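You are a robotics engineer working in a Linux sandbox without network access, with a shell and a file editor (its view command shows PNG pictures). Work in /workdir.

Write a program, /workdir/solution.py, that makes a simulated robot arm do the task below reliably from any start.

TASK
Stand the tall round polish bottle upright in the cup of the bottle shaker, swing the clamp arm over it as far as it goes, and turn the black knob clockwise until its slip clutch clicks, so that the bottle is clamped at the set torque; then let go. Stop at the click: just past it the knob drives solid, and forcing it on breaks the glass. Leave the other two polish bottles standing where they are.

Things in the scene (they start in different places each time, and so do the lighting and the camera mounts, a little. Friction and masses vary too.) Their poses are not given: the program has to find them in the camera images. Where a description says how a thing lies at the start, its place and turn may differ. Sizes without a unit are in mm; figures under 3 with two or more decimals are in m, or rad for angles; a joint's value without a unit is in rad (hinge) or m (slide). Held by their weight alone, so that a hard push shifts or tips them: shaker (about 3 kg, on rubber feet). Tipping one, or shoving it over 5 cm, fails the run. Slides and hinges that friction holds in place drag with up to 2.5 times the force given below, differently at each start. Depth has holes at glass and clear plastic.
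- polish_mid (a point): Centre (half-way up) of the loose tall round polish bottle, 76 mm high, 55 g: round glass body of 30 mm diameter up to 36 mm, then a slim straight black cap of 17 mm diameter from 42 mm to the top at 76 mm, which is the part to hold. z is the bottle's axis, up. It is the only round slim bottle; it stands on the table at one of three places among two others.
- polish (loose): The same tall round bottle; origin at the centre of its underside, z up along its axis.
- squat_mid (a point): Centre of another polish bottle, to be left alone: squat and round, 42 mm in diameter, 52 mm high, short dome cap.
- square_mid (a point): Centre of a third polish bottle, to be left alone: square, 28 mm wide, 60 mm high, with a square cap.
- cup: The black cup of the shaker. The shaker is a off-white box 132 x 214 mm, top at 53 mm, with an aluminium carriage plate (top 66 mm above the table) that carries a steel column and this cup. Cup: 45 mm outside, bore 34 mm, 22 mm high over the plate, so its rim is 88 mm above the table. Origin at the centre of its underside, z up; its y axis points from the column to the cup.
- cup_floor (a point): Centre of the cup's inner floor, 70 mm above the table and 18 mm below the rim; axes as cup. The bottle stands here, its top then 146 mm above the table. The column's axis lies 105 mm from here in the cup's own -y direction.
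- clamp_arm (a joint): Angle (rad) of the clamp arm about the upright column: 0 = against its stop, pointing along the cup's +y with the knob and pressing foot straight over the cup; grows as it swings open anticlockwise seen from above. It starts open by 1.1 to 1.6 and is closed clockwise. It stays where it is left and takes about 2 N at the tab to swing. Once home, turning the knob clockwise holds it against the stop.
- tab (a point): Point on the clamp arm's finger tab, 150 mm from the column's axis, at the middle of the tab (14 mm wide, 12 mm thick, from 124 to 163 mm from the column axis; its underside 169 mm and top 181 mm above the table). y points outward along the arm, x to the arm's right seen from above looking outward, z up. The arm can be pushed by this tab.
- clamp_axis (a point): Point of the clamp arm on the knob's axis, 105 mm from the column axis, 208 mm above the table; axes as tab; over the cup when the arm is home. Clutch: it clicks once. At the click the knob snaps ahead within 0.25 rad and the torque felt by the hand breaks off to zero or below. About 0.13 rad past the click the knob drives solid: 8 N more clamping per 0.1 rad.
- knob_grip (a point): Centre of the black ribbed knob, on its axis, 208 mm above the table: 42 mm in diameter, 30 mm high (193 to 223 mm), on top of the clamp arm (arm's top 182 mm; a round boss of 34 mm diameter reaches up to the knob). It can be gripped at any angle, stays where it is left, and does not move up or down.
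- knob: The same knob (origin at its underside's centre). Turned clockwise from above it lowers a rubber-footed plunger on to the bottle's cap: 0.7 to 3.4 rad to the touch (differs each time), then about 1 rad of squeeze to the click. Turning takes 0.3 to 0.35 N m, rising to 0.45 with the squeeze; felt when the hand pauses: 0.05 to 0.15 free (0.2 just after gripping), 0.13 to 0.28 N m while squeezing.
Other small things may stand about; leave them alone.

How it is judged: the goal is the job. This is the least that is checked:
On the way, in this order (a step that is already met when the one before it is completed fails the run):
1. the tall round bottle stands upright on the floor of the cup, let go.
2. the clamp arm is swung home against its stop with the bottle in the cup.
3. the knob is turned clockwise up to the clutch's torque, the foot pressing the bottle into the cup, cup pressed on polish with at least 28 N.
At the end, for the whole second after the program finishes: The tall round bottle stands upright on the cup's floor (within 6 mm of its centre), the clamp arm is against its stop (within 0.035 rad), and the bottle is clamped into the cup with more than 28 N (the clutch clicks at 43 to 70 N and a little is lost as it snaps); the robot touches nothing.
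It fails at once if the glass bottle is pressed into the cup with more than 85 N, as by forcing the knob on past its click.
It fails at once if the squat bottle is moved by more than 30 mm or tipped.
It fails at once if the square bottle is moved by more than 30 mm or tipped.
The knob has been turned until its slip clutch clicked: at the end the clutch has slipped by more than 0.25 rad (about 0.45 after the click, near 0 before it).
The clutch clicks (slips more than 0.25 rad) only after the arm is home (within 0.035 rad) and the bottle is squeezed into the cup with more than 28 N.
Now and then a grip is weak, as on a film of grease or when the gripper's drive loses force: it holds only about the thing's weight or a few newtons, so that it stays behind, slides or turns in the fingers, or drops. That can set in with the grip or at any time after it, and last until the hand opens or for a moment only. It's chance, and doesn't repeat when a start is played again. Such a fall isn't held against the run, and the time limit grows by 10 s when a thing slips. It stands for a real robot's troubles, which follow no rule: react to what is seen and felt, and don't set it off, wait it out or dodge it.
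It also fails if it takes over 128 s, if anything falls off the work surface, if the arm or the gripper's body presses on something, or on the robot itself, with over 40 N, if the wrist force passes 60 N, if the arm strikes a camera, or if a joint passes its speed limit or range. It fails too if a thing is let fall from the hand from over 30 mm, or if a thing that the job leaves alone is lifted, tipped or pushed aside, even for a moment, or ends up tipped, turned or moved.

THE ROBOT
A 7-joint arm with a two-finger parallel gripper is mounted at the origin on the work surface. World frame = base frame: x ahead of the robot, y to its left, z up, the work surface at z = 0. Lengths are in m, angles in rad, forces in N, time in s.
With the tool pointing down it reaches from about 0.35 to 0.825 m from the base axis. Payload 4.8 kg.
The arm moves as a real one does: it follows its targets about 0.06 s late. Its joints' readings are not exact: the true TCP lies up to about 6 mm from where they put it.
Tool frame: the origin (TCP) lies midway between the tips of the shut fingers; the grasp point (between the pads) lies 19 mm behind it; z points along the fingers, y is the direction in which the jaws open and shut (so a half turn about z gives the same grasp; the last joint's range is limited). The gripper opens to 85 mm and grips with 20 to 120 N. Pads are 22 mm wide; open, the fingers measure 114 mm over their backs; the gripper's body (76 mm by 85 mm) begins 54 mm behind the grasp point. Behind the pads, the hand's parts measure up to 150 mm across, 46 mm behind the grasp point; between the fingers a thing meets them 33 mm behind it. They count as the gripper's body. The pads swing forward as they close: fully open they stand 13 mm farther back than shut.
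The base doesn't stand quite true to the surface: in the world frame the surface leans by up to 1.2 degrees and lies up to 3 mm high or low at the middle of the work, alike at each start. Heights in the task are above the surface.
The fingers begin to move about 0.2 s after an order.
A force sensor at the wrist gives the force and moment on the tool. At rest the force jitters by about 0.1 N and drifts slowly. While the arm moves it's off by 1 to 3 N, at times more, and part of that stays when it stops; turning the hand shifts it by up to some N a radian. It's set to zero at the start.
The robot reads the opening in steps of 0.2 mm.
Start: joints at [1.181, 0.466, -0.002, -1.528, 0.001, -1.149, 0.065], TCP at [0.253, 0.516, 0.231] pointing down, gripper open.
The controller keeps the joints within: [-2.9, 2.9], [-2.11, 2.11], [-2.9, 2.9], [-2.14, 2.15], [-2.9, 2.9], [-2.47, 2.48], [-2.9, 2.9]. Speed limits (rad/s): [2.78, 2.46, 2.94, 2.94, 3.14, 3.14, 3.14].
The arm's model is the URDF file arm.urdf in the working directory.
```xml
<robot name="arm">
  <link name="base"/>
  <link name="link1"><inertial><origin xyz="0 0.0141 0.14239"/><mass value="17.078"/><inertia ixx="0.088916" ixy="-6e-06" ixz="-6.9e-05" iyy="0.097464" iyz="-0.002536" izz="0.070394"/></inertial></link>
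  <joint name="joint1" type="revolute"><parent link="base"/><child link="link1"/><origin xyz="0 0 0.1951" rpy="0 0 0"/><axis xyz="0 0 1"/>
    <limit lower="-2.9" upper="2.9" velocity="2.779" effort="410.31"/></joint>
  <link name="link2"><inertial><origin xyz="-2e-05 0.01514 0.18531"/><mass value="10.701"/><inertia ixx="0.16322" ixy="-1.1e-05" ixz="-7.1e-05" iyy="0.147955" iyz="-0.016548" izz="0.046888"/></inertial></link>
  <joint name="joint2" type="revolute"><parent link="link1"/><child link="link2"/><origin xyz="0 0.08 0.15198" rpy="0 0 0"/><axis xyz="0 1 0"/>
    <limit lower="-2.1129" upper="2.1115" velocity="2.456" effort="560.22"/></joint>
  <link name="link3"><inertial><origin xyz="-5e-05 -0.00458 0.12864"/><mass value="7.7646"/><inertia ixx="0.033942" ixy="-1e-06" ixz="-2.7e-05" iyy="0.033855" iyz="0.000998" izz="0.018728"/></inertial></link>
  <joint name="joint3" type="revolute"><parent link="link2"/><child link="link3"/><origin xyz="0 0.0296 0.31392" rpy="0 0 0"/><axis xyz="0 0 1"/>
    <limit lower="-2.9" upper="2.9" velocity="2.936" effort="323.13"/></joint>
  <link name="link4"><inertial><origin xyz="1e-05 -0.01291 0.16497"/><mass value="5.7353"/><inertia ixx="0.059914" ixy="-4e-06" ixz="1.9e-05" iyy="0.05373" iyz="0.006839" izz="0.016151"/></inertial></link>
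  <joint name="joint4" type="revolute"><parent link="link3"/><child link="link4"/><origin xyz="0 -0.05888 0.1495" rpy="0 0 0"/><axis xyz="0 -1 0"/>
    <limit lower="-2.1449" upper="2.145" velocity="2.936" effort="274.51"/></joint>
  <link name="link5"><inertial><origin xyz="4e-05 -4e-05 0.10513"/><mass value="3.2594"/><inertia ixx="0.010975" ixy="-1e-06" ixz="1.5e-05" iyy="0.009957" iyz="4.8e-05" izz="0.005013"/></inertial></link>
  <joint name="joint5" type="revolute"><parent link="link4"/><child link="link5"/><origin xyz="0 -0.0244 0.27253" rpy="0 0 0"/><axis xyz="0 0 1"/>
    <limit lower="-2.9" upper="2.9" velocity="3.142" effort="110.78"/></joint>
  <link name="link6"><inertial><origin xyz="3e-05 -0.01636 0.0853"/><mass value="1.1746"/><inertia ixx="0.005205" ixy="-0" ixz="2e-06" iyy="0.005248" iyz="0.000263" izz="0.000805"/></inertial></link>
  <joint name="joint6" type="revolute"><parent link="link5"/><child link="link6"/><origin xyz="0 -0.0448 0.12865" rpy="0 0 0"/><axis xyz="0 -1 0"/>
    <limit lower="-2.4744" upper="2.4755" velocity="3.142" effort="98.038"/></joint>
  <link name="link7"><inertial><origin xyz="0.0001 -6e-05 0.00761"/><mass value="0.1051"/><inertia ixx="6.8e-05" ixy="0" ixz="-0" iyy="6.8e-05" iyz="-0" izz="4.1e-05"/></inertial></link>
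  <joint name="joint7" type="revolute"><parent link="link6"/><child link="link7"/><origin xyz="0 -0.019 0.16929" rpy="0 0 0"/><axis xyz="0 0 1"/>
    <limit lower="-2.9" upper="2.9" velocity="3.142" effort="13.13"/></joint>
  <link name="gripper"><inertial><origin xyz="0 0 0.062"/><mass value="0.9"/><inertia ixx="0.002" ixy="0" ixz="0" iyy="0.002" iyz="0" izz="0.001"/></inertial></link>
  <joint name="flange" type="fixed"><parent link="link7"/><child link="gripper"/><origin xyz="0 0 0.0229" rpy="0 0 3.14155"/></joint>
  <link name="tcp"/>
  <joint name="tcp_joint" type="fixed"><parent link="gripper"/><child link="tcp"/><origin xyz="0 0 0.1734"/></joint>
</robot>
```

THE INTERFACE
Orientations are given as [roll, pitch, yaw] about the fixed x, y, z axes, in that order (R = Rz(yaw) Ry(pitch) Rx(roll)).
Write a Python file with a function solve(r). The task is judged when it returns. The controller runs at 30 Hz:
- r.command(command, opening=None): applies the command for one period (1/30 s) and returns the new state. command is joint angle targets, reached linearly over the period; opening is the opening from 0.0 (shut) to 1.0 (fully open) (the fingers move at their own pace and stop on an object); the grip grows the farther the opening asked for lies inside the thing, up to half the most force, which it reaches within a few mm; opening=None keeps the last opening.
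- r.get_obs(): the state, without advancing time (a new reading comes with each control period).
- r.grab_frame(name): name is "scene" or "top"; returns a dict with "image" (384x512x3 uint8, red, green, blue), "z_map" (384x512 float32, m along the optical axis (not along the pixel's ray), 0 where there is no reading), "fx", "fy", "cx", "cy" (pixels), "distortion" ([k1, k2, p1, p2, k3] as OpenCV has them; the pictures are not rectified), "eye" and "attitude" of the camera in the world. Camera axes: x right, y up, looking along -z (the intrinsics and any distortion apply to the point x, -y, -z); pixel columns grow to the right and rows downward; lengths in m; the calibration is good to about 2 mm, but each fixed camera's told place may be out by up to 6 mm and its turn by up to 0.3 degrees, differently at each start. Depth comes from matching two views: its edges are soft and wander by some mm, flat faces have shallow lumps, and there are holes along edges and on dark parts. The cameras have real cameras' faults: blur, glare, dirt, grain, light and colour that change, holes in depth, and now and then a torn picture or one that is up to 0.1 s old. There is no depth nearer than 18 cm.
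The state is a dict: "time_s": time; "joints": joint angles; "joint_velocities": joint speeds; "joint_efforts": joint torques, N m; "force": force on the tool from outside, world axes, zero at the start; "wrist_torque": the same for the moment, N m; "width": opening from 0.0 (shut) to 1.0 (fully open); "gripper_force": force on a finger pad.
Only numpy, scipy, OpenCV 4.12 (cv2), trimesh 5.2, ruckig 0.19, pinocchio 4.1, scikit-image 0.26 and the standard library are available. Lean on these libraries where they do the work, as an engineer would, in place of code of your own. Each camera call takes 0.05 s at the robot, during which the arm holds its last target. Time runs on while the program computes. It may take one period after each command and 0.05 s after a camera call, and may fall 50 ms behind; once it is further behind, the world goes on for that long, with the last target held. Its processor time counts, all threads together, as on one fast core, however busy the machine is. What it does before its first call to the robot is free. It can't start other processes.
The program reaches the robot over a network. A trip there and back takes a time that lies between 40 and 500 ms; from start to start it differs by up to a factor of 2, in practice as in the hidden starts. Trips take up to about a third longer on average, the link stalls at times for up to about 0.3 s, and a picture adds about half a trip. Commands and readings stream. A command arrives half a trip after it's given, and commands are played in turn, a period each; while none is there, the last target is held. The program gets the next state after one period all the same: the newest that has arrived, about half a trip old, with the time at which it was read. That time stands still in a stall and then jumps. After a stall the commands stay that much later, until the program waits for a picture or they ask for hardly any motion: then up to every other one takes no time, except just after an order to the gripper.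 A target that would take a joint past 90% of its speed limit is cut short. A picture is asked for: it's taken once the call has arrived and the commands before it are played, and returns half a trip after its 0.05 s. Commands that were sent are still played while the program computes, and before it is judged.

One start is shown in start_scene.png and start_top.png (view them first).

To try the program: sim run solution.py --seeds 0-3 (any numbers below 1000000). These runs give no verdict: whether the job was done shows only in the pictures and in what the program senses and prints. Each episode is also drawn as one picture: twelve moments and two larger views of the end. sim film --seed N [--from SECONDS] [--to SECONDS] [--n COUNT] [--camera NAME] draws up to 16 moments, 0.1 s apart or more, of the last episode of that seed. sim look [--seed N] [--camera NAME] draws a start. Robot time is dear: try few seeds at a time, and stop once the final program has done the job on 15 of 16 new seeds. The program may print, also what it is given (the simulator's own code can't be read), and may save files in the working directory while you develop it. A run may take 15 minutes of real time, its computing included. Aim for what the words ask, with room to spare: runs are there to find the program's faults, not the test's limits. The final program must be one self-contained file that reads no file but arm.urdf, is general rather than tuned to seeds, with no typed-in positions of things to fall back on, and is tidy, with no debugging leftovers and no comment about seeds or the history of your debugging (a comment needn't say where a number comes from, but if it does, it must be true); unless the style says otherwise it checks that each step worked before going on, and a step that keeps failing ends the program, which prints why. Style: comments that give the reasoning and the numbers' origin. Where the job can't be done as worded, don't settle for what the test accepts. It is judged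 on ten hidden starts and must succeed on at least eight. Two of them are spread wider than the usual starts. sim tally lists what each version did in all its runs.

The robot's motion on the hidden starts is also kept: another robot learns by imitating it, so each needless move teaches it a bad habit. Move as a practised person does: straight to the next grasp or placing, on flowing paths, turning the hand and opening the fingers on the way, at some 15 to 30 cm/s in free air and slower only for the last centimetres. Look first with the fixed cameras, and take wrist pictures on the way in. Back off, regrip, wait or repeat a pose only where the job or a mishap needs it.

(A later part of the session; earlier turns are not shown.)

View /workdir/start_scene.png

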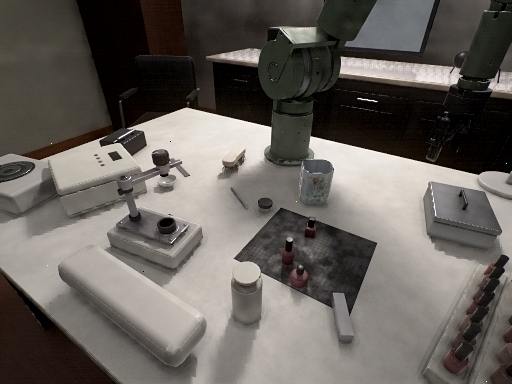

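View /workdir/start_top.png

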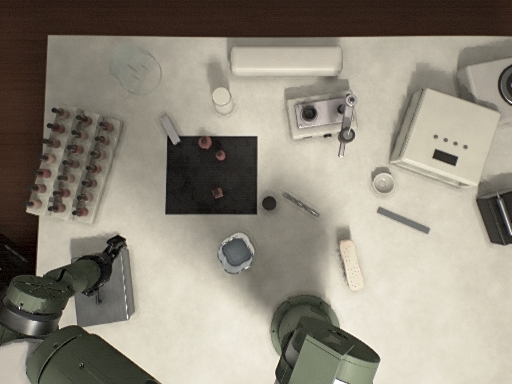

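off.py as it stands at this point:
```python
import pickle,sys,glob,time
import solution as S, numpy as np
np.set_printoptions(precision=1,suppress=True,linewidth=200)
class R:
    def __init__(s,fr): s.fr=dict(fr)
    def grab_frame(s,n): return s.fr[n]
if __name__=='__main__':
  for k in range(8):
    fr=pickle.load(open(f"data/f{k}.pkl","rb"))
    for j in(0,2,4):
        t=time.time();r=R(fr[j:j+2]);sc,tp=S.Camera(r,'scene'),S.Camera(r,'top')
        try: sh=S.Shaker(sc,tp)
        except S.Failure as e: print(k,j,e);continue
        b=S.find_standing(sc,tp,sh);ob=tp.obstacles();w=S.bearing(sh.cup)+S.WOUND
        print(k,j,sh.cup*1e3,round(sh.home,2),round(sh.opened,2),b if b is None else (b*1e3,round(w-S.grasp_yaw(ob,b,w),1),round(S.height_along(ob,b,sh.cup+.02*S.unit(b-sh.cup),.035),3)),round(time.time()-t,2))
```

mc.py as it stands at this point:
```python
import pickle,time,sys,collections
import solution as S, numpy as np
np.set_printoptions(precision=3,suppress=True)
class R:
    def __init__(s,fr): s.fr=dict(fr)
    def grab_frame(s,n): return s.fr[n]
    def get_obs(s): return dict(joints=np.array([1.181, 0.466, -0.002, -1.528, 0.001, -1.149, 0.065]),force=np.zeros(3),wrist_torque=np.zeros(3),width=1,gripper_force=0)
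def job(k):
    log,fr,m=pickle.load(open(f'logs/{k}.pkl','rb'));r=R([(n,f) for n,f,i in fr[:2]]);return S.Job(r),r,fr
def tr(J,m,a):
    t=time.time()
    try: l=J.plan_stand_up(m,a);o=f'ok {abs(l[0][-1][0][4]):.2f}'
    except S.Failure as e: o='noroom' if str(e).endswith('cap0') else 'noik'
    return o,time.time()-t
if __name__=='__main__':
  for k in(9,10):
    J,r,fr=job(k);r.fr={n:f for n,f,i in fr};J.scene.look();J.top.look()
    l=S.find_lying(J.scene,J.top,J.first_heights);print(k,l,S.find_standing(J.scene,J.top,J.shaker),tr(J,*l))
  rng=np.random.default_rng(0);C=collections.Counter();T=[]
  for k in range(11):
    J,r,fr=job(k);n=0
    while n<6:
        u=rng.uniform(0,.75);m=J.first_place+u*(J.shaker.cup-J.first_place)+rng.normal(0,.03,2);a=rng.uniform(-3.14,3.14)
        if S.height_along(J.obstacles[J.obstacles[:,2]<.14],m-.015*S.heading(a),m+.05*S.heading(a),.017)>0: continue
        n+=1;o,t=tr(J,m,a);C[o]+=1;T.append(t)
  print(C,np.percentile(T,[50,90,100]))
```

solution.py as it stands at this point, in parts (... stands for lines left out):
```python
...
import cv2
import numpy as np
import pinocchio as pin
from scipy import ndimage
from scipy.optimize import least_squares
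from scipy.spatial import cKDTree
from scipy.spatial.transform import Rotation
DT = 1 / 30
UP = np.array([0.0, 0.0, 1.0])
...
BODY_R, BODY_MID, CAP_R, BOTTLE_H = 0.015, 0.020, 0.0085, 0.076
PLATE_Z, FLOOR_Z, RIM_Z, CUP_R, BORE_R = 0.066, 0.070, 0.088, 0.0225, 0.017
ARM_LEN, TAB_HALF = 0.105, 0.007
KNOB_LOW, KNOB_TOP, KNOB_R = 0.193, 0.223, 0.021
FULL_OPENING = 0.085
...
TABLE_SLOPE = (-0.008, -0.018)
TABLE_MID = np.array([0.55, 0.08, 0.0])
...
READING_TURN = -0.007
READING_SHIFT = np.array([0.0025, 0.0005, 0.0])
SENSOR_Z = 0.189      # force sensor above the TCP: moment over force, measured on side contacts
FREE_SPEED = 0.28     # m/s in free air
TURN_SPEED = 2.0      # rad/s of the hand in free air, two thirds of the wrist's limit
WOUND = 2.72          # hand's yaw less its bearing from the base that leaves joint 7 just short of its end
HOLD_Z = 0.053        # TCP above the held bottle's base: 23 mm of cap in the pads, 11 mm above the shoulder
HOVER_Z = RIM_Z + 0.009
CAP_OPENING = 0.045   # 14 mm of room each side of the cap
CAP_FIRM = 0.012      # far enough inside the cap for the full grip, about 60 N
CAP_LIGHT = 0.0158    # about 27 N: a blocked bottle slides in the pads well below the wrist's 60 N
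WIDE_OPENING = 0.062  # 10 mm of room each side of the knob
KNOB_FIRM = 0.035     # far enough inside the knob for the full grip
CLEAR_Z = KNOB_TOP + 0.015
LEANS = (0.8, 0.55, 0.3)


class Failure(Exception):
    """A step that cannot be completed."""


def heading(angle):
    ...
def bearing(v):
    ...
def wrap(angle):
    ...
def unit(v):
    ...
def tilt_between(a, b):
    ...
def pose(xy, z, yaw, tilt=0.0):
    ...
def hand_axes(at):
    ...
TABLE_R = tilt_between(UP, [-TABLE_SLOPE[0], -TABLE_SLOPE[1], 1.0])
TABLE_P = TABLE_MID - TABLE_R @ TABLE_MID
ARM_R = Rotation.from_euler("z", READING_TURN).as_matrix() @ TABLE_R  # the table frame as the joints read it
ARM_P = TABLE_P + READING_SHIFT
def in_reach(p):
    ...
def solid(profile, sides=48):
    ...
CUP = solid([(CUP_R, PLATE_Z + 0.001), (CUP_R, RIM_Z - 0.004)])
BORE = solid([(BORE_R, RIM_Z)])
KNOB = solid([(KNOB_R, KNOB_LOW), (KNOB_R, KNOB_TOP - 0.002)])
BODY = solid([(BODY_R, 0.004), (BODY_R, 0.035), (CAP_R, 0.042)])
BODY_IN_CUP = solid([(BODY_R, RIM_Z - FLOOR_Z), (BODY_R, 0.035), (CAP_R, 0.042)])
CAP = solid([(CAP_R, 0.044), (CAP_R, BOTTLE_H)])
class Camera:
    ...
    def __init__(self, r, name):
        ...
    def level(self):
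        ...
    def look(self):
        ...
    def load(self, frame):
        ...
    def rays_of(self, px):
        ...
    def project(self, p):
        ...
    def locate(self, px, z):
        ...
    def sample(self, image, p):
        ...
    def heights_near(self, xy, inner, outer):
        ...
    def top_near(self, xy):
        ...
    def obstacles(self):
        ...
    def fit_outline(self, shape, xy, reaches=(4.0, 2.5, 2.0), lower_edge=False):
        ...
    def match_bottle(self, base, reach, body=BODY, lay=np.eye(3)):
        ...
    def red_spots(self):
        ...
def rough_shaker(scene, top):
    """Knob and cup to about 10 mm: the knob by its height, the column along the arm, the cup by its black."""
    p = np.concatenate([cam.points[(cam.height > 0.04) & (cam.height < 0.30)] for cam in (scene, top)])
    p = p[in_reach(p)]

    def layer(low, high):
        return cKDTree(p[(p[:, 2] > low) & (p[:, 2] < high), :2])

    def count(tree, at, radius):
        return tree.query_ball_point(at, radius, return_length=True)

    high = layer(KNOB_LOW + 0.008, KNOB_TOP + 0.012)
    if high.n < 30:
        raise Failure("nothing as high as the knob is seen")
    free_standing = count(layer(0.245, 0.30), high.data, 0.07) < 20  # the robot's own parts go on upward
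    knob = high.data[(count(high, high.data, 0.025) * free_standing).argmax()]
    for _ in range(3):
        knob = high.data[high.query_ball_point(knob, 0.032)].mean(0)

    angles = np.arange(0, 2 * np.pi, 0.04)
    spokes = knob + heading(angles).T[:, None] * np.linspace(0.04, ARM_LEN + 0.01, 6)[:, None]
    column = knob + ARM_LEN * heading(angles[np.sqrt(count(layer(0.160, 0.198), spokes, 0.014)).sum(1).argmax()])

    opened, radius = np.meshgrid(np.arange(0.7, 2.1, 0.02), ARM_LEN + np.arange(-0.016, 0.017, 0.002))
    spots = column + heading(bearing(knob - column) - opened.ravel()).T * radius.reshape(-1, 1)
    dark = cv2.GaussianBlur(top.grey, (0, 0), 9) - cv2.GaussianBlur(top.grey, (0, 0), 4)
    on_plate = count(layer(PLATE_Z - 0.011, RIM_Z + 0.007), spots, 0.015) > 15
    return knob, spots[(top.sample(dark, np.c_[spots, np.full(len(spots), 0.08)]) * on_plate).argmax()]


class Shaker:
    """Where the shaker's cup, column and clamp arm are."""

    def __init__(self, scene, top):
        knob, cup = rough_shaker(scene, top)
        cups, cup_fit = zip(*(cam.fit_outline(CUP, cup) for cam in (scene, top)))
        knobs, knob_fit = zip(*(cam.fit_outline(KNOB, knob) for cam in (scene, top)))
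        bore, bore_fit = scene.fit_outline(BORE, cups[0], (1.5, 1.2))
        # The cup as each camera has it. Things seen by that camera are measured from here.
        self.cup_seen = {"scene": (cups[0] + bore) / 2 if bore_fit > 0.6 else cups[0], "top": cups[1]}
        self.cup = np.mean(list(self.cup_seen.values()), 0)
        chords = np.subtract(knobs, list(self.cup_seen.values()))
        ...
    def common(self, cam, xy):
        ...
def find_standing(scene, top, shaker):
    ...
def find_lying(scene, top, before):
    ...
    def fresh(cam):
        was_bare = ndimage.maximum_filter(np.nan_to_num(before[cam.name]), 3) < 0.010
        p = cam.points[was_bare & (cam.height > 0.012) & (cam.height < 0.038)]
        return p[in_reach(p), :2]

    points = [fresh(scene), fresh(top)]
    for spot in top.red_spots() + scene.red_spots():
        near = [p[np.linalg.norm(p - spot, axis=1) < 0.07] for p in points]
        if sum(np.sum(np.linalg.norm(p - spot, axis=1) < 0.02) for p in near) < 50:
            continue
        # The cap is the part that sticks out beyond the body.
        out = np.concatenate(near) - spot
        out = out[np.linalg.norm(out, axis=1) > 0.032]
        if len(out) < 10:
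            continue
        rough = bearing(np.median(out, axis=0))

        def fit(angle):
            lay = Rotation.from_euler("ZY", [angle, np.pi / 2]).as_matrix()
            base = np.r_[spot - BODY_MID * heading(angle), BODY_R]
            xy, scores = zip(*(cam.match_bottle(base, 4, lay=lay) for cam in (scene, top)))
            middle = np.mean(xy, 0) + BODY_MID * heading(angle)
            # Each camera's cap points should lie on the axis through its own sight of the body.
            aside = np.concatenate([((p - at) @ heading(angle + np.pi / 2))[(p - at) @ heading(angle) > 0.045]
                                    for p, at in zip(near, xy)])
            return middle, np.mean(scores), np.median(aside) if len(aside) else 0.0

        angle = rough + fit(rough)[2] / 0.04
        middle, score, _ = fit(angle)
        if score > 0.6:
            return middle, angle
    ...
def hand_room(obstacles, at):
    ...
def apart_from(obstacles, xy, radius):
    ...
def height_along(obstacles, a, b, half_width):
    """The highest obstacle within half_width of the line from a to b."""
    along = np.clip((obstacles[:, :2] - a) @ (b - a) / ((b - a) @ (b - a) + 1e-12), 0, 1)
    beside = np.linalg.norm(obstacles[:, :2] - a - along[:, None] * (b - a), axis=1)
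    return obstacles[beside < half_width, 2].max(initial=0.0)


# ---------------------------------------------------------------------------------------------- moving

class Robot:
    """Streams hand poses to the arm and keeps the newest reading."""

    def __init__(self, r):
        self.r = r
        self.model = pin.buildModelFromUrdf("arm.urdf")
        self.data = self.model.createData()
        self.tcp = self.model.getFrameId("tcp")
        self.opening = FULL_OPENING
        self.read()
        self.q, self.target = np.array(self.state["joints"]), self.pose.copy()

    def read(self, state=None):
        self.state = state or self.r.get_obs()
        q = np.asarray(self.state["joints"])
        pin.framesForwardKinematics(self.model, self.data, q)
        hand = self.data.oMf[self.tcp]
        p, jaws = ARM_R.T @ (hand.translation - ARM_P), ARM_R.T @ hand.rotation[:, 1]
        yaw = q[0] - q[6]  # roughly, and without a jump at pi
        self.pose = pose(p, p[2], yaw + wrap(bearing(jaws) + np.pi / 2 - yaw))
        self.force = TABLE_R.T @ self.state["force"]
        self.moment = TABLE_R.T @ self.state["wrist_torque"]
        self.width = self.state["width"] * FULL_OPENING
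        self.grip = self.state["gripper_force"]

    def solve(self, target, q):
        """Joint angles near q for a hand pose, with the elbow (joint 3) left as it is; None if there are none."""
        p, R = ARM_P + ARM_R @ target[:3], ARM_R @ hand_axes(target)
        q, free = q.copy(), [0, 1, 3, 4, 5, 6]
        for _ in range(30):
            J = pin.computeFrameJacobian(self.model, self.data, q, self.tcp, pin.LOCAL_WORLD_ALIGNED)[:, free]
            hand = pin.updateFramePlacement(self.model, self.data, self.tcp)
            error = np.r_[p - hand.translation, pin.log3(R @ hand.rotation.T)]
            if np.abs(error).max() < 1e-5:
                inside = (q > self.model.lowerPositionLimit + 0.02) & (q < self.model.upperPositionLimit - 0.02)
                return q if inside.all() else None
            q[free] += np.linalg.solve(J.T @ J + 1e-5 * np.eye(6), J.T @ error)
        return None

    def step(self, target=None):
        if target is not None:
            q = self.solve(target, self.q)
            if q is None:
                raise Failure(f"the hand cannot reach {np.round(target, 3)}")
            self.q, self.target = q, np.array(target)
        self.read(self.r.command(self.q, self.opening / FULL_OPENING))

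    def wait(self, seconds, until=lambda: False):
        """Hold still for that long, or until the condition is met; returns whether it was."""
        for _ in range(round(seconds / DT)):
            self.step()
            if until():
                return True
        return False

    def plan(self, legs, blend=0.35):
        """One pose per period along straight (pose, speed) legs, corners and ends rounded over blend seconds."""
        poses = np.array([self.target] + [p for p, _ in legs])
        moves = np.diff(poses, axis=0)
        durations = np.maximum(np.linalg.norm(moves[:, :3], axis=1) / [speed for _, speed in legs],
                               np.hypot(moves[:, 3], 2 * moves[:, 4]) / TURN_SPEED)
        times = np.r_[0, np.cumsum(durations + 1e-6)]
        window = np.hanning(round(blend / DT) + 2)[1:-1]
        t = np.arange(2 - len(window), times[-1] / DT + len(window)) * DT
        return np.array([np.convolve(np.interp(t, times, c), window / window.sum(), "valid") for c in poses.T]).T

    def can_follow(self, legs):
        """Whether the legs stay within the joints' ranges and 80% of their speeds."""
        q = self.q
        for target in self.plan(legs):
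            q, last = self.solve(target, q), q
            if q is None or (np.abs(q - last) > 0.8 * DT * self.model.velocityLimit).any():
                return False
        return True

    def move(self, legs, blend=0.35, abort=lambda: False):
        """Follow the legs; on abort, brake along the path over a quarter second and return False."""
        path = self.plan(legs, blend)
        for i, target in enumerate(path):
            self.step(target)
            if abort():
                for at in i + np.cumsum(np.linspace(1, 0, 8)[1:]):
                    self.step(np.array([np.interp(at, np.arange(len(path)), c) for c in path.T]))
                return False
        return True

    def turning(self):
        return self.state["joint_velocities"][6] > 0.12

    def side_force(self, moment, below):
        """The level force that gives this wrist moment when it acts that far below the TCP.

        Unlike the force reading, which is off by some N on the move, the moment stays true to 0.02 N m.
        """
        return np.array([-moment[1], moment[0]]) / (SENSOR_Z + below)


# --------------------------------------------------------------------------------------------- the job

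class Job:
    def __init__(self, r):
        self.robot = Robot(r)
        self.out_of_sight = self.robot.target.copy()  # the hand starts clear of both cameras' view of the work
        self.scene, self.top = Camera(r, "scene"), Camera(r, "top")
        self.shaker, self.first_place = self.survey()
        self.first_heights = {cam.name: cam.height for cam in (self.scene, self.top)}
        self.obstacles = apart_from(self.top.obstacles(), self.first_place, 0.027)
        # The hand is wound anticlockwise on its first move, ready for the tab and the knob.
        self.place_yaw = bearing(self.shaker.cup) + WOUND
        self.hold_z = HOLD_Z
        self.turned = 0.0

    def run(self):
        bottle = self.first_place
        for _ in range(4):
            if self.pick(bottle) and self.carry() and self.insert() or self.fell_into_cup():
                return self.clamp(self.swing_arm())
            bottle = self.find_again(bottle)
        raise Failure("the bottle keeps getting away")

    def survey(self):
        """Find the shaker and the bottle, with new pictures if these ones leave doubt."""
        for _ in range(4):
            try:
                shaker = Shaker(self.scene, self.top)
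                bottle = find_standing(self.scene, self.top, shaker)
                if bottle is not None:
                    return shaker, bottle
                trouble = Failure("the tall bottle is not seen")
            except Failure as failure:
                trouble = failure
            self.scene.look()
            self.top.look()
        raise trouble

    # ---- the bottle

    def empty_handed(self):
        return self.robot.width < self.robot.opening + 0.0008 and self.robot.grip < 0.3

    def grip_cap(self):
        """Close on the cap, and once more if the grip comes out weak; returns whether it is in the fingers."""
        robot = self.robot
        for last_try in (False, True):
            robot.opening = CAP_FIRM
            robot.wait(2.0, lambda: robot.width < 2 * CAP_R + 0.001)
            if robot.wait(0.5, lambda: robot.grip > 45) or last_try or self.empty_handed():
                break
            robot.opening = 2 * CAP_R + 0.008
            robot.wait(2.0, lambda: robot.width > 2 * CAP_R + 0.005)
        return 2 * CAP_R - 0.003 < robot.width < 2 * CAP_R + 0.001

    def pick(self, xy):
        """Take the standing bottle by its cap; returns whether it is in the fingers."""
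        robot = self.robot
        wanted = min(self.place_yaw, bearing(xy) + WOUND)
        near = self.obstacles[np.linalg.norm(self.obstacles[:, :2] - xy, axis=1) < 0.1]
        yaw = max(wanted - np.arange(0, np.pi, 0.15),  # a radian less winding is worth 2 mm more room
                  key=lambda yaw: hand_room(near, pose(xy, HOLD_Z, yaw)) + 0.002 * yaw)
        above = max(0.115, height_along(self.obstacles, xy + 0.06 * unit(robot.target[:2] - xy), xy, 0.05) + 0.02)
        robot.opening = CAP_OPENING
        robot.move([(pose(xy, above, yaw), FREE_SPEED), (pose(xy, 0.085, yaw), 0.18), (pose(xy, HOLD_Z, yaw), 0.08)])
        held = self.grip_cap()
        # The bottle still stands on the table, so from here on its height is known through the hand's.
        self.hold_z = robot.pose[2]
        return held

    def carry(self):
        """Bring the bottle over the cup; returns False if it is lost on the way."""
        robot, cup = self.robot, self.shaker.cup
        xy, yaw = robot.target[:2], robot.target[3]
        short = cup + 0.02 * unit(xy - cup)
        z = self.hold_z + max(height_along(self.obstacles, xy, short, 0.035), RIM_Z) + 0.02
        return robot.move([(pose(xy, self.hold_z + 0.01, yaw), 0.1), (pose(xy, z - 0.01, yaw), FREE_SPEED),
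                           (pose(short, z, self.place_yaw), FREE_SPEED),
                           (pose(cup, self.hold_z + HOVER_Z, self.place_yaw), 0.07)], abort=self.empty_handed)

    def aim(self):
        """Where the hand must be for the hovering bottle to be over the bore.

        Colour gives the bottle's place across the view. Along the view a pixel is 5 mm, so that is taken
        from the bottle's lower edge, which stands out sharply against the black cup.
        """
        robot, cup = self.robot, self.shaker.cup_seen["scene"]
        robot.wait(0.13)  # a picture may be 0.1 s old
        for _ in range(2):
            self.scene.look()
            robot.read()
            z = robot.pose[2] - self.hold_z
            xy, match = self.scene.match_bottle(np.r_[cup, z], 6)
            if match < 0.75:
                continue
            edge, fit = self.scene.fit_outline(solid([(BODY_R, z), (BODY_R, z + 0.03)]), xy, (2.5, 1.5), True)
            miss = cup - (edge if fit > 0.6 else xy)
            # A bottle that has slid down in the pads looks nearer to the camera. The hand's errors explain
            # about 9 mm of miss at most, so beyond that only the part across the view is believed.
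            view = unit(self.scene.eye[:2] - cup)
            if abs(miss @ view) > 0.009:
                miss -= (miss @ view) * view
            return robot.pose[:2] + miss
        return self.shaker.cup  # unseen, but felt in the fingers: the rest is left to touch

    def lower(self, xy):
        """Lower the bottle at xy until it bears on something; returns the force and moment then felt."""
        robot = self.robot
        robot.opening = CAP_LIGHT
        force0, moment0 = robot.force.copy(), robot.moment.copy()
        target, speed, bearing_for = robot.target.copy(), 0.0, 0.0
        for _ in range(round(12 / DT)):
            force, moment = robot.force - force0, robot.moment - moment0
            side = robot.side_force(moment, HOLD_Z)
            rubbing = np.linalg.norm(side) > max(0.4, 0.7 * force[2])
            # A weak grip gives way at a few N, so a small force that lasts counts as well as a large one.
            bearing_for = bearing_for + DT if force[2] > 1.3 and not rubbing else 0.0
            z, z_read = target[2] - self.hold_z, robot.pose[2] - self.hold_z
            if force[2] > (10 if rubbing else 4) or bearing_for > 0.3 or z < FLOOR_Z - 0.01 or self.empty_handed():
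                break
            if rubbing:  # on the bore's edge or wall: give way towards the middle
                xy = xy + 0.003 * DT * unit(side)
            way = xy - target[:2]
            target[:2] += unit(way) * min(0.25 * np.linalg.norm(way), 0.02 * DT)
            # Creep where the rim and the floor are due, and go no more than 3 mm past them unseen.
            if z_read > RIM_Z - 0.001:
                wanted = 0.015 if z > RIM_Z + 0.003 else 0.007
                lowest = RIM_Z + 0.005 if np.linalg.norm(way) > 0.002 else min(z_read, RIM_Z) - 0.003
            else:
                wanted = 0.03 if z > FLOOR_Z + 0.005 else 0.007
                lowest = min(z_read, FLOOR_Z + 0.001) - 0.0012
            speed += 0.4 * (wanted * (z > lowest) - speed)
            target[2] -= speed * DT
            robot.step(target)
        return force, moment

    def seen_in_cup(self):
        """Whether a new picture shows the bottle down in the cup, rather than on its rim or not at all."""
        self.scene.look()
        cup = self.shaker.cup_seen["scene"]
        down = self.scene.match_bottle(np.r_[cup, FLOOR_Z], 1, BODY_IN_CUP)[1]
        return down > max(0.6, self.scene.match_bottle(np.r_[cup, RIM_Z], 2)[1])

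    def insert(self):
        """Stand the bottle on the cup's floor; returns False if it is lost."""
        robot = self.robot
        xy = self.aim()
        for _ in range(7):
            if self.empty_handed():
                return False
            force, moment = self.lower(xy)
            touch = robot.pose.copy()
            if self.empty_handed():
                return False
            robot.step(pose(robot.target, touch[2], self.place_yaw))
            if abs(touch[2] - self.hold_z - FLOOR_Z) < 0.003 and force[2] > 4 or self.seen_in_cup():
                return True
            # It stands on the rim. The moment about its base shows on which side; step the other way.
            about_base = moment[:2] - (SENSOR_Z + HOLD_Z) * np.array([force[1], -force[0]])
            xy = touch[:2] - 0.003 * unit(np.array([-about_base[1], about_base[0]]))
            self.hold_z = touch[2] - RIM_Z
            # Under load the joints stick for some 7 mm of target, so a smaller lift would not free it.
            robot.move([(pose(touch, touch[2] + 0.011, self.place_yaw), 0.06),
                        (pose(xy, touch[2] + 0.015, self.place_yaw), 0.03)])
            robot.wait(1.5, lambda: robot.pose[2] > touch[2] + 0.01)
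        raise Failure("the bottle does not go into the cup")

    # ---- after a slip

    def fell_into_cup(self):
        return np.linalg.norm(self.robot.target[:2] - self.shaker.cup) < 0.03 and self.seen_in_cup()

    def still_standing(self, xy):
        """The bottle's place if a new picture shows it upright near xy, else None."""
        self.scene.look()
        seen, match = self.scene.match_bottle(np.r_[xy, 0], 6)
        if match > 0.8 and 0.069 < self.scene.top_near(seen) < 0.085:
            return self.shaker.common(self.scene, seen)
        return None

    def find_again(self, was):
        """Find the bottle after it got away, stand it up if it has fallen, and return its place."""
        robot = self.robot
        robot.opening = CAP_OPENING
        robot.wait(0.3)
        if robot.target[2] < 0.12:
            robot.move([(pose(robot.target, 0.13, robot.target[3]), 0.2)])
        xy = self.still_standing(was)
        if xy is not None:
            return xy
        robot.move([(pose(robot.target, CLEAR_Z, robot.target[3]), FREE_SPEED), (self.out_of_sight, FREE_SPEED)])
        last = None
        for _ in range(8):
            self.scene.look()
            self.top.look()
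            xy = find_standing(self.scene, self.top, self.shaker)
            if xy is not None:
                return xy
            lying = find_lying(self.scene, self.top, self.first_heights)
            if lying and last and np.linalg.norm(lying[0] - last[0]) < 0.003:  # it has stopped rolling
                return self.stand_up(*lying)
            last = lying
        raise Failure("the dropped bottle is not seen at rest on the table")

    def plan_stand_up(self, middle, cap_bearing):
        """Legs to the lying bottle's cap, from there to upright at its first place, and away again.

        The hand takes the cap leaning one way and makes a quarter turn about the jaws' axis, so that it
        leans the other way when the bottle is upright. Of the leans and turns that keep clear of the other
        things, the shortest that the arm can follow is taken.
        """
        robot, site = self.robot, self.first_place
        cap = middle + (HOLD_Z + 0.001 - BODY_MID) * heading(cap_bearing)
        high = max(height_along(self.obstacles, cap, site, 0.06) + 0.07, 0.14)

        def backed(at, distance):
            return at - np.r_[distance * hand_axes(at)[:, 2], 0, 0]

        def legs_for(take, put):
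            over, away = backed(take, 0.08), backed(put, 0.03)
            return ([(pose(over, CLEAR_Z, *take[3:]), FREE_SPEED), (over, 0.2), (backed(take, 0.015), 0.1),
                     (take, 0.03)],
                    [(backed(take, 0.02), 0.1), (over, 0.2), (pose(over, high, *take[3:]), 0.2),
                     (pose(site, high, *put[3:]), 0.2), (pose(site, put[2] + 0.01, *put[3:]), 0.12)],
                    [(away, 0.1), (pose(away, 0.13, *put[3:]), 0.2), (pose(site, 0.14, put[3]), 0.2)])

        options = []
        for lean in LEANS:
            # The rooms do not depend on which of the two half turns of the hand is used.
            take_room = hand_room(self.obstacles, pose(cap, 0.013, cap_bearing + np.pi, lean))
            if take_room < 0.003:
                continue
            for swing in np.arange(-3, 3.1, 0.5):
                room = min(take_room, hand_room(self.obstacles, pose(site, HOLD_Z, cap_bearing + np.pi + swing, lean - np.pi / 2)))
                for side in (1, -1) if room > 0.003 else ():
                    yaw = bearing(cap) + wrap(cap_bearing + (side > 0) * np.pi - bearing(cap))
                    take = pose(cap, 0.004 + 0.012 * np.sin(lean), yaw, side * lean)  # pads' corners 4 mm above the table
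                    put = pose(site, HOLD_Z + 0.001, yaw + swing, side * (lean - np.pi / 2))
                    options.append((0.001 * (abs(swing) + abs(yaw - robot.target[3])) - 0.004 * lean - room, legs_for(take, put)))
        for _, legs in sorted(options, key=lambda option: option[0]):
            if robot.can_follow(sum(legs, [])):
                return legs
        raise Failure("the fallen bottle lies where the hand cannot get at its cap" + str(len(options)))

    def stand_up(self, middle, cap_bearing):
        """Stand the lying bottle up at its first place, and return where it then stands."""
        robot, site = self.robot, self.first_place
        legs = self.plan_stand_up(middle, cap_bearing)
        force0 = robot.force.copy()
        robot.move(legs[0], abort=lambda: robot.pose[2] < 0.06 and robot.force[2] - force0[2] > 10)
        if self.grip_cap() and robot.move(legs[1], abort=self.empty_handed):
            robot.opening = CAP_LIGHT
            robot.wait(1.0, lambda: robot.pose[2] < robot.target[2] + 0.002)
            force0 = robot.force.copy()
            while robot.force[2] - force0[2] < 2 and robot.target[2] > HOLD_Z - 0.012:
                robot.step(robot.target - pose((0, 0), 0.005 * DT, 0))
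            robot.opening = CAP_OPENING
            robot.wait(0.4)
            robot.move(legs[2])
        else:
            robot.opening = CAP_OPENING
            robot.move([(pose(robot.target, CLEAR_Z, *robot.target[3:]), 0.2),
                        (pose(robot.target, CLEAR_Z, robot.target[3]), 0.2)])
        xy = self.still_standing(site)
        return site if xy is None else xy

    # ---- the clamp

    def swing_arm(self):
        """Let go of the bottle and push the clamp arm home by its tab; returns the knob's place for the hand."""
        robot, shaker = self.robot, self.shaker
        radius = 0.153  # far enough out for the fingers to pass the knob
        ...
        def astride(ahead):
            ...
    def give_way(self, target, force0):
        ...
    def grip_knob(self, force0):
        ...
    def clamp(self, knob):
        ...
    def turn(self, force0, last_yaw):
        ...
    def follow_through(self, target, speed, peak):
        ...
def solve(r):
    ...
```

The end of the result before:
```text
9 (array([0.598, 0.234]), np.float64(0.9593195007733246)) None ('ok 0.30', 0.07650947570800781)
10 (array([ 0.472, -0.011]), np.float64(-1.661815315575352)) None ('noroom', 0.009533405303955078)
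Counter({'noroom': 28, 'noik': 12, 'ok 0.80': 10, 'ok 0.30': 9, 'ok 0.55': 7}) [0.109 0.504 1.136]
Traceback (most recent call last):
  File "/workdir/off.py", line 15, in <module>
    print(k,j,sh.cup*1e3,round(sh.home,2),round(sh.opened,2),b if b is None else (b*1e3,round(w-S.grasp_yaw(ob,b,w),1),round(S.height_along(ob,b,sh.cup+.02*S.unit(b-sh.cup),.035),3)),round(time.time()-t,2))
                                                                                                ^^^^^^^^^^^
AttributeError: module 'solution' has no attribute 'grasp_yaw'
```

```bash
cd /workdir; python - <<'E'
exec(open('/workdir/ed.py').read())
rep("LEANS = (0.8, 0.55, 0.3)\n","")
between("    def plan_stand_up(self","    # ---- the clamp",'''    def free_site(self, near):
        """A bare spot of table close by, with room all round for a leaning hand."""
        steps = np.arange(-0.2, 0.21, 0.02)
        spots = near + np.dstack(np.meshgrid(steps, steps)).reshape(-1, 2)
        room = np.minimum(cKDTree(self.obstacles[:, :2]).query(spots)[0], 0.13)
        merit = room - 0.15 * np.linalg.norm(spots - near, axis=1)
        for xy in spots[np.argsort(-merit)]:
            # Flat things such as a pen are too low to count as obstacles, but they show in the scene camera.
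            if 0.45 < np.linalg.norm(xy) < 0.62 and 0 < self.scene.top_near(xy) < 0.005:
                return xy
        raise Failure("there is no free spot to stand the bottle on")

    def transfer_legs(self, take, put):
        """The legs to the lying bottle's cap, from there to just above the put pose, and away again."""
        def backed(at, distance):
            return at - np.r_[distance * hand_axes(at)[:, 2], 0, 0]

        over, away = backed(take, 0.08), backed(put, 0.03)
        high = max(height_along(self.obstacles, over[:2], put[:2], 0.06) + 0.07, 0.13)
        return ([(pose(over, CLEAR_Z, *take[3:]), FREE_SPEED), (over, 0.2), (backed(take, 0.015), 0.1), (take, 0.03)],
                [(backed(take, 0.02), 0.1), (over, 0.2), (pose(over, high, *take[3:]), 0.2),
                 (pose(put, high, *put[3:]), 0.2), (pose(put, put[2] + 0.008, *put[3:]), 0.12)],
                [(away, 0.1), (pose(away, 0.13, *put[3:]), 0.2), (pose(put, 0.14, put[3]), 0.2)])

    def plan_transfer(self, cap, cap_bearing, site, leans, turn_by):
        """Legs that take the lying bottle's cap at one of the leans and pitch it by turn_by on the way to the site.

        Of the leans and swings that keep clear of other things, the best that the arm can follow; or None.
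        """
        options = []
        for lean in leans:
            low = 0.004 + 0.012 * np.sin(lean)  # the pads' lower corners stay 4 mm above the table
            put_z = HOLD_Z + 0.001 if turn_by else low
            take_room = hand_room(self.obstacles, pose(cap, low, cap_bearing + np.pi, lean))
            for swing in np.arange(-3, 3.1, 0.5) if take_room > 0.003 else ():
                ends = cap_bearing + np.pi + swing
                room = min(take_room, hand_room(self.obstacles, pose(site, put_z, ends, lean - turn_by)))
                cost = 0.001 * abs(swing) - 0.004 * lean
                if not turn_by:  # laid down again: side on to the robot suits the leaning grasp that follows
                    room = min(room, hand_room(self.obstacles, pose(site, 0.013, ends, 0.8)))
                    cost = 0.01 * abs(np.cos(ends - bearing(site)))
                for side in (1, -1) if room > 0.003 else ():  # either half turn of the hand gives the same grasp
                    yaw = bearing(cap) + wrap(cap_bearing + (side > 0) * np.pi - bearing(cap))
                    take, put = pose(cap, low, yaw, side * lean), pose(site, put_z, yaw + swing, side * (lean - turn_by))
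                    options.append((cost - room + 0.001 * abs(yaw - self.robot.target[3]), take, put))
        for _, take, put in sorted(options, key=lambda option: option[0]):
            legs = self.transfer_legs(take, put)
            if self.robot.can_follow(sum(legs, [])):
                return legs, put[3] + cap_bearing - take[3]
        return None

    def transfer(self, legs):
        """Take the lying bottle along the legs and set it down by touch; returns False if it gets away."""
        robot = self.robot
        force0 = robot.force.copy()
        robot.move(legs[0], abort=lambda: robot.pose[2] < 0.04 and robot.force[2] - force0[2] > 10)
        if not (self.grip_cap() and robot.move(legs[1], abort=self.empty_handed)):
            robot.opening = CAP_OPENING
            robot.move([(pose(robot.target, CLEAR_Z, *robot.target[3:]), 0.2),
                        (pose(robot.target, CLEAR_Z, robot.target[3]), 0.2)])
            return False
        robot.opening = CAP_LIGHT
        robot.wait(1.0, lambda: robot.pose[2] < robot.target[2] + 0.002)
        force0, lowest = robot.force.copy(), max(robot.target[2] - 0.018, 0.002)
        while robot.force[2] - force0[2] < 2 and robot.target[2] > lowest:
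            robot.step(robot.target - pose((0, 0), 0.005 * DT, 0))
        robot.opening = CAP_OPENING
        robot.wait(0.4)
        return robot.move(legs[2])

    def stand_up(self, middle, cap_bearing):
        """Stand the lying bottle up, and return where it then stands, or None if it does not.

        The hand takes the cap leaning one way and makes a quarter turn about the jaws' axis, so that it leans
        the other way when the bottle is upright. If the hand has no room to lean where the bottle lies, it
        first takes it from straight above and lays it down in the open.
        """
        site = self.free_site(middle)
        cap = middle + (HOLD_Z + 0.001 - BODY_MID) * heading(cap_bearing)
        leans = (0.8, 0.55)
        plan = self.plan_transfer(cap, cap_bearing, site, leans, np.pi / 2)
        if plan is None:
            plan = self.plan_transfer(cap, cap_bearing, site, (0.0,), 0.0)
            if plan is not None:
                if not self.transfer(plan[0]):
                    return None
                plan = self.plan_transfer(site, plan[1], site, leans, np.pi / 2)
        if plan is None:
            raise Failure("the fallen bottle lies where the hand cannot get at its cap")
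        return self.still_standing(site) if self.transfer(plan[0]) else None

''')
between("        robot.move([(pose(robot.target, CLEAR_Z, robot.target[3]), FREE_SPEED), (self.out_of_sight","    def free_site",'''        for _ in range(3):
            robot.move([(pose(robot.target, CLEAR_Z, robot.target[3]), FREE_SPEED), (self.out_of_sight, FREE_SPEED)])
            xy, cap_bearing = self.search()
            if cap_bearing is not None:
                xy = self.stand_up(xy, cap_bearing)
            if xy is not None:
                return xy
        raise Failure("the fallen bottle cannot be stood up")

    def search(self):
        """The lost bottle's place at rest, and its cap's bearing if it is lying (else None)."""
        last = None
        for _ in range(8):
            self.scene.look()
            self.top.look()
            lying = find_lying(self.scene, self.top, self.first_heights)
            if lying is None:
                xy = find_standing(self.scene, self.top, self.shaker)
                if xy is not None and height_along(self.obstacles, xy, xy, 0.01) == 0:  # not one of the others
                    return xy, None
            elif last and np.linalg.norm(lying[0] - last[0]) < 0.003:  # it has stopped rolling
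                return lying
            last = lying
        raise Failure("the dropped bottle is not seen at rest on the table")

''')
rep("        if score > 0.6:\n            return middle, angle","        if score > 0.6 and scene.top_near(middle) < 0.045:\n            return middle, angle")
save()
m=open('mc.py').read()
i=m.index("def tr");j=m.index("if __name__")
m=m[:i]+'''def tr(J,m,a):
    t=time.time();site=J.free_site(m);cap=m+.034*S.heading(a)
    o='direct' if J.plan_transfer(cap,a,site,(.8,.55),np.pi/2) else None
    if not o:
        p=J.plan_transfer(cap,a,site,(0.,),0.)
        o='none' if not p else 'two' if J.plan_transfer(site,p[1],site,(.8,.55),np.pi/2) else 'second fails'
    return o,time.time()-t
'''+m[j:]
open('mc.py','w').write(m)
o=open('off.py').read().replace("round(w-S.grasp_yaw(ob,b,w),1),","");open('off.py','w').write(o)
E
python off.py | cut -c1-60 | awk 'NR%3==1 || /None/'; python mc.py
```

```text
0 0 [649.5 -78.6] 1.27 1.52 (array([528.8, 191.1]), np.float
1 0 [631.3 -18.7] 1.84 1.25 (array([487.4, 373.7]), np.float
2 0 [588.9 -23.2] 1.31 1.39 (array([590.8, 371.6]), np.float
3 0 [642.5  22.1] 1.62 1.15 (array([340.7, 398.9]), np.float
4 0 [607.8  97.5] 1.31 1.43 (array([587.9, 406.3]), np.float
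5 0 [607.1  96.1] 1.44 1.14 (array([423. , 295.6]), np.float
6 0 [676.  -37.9] 1.41 1.24 (array([471.7, 176.3]), np.float
7 0 [578.9  70.2] 1.48 1.64 (array([427.3, 365.9]), np.float
9 (array([0.598, 0.234]), np.float64(0.9593195007733246)) None ('two', 0.2397136688232422)
10 (array([ 0.472, -0.011]), np.float64(-1.661815315575352)) None ('none', 0.015146255493164062)
Counter({'two': 22, 'direct': 20, 'none': 19, 'second fails': 5}) [0.174 0.685 0.972]
```

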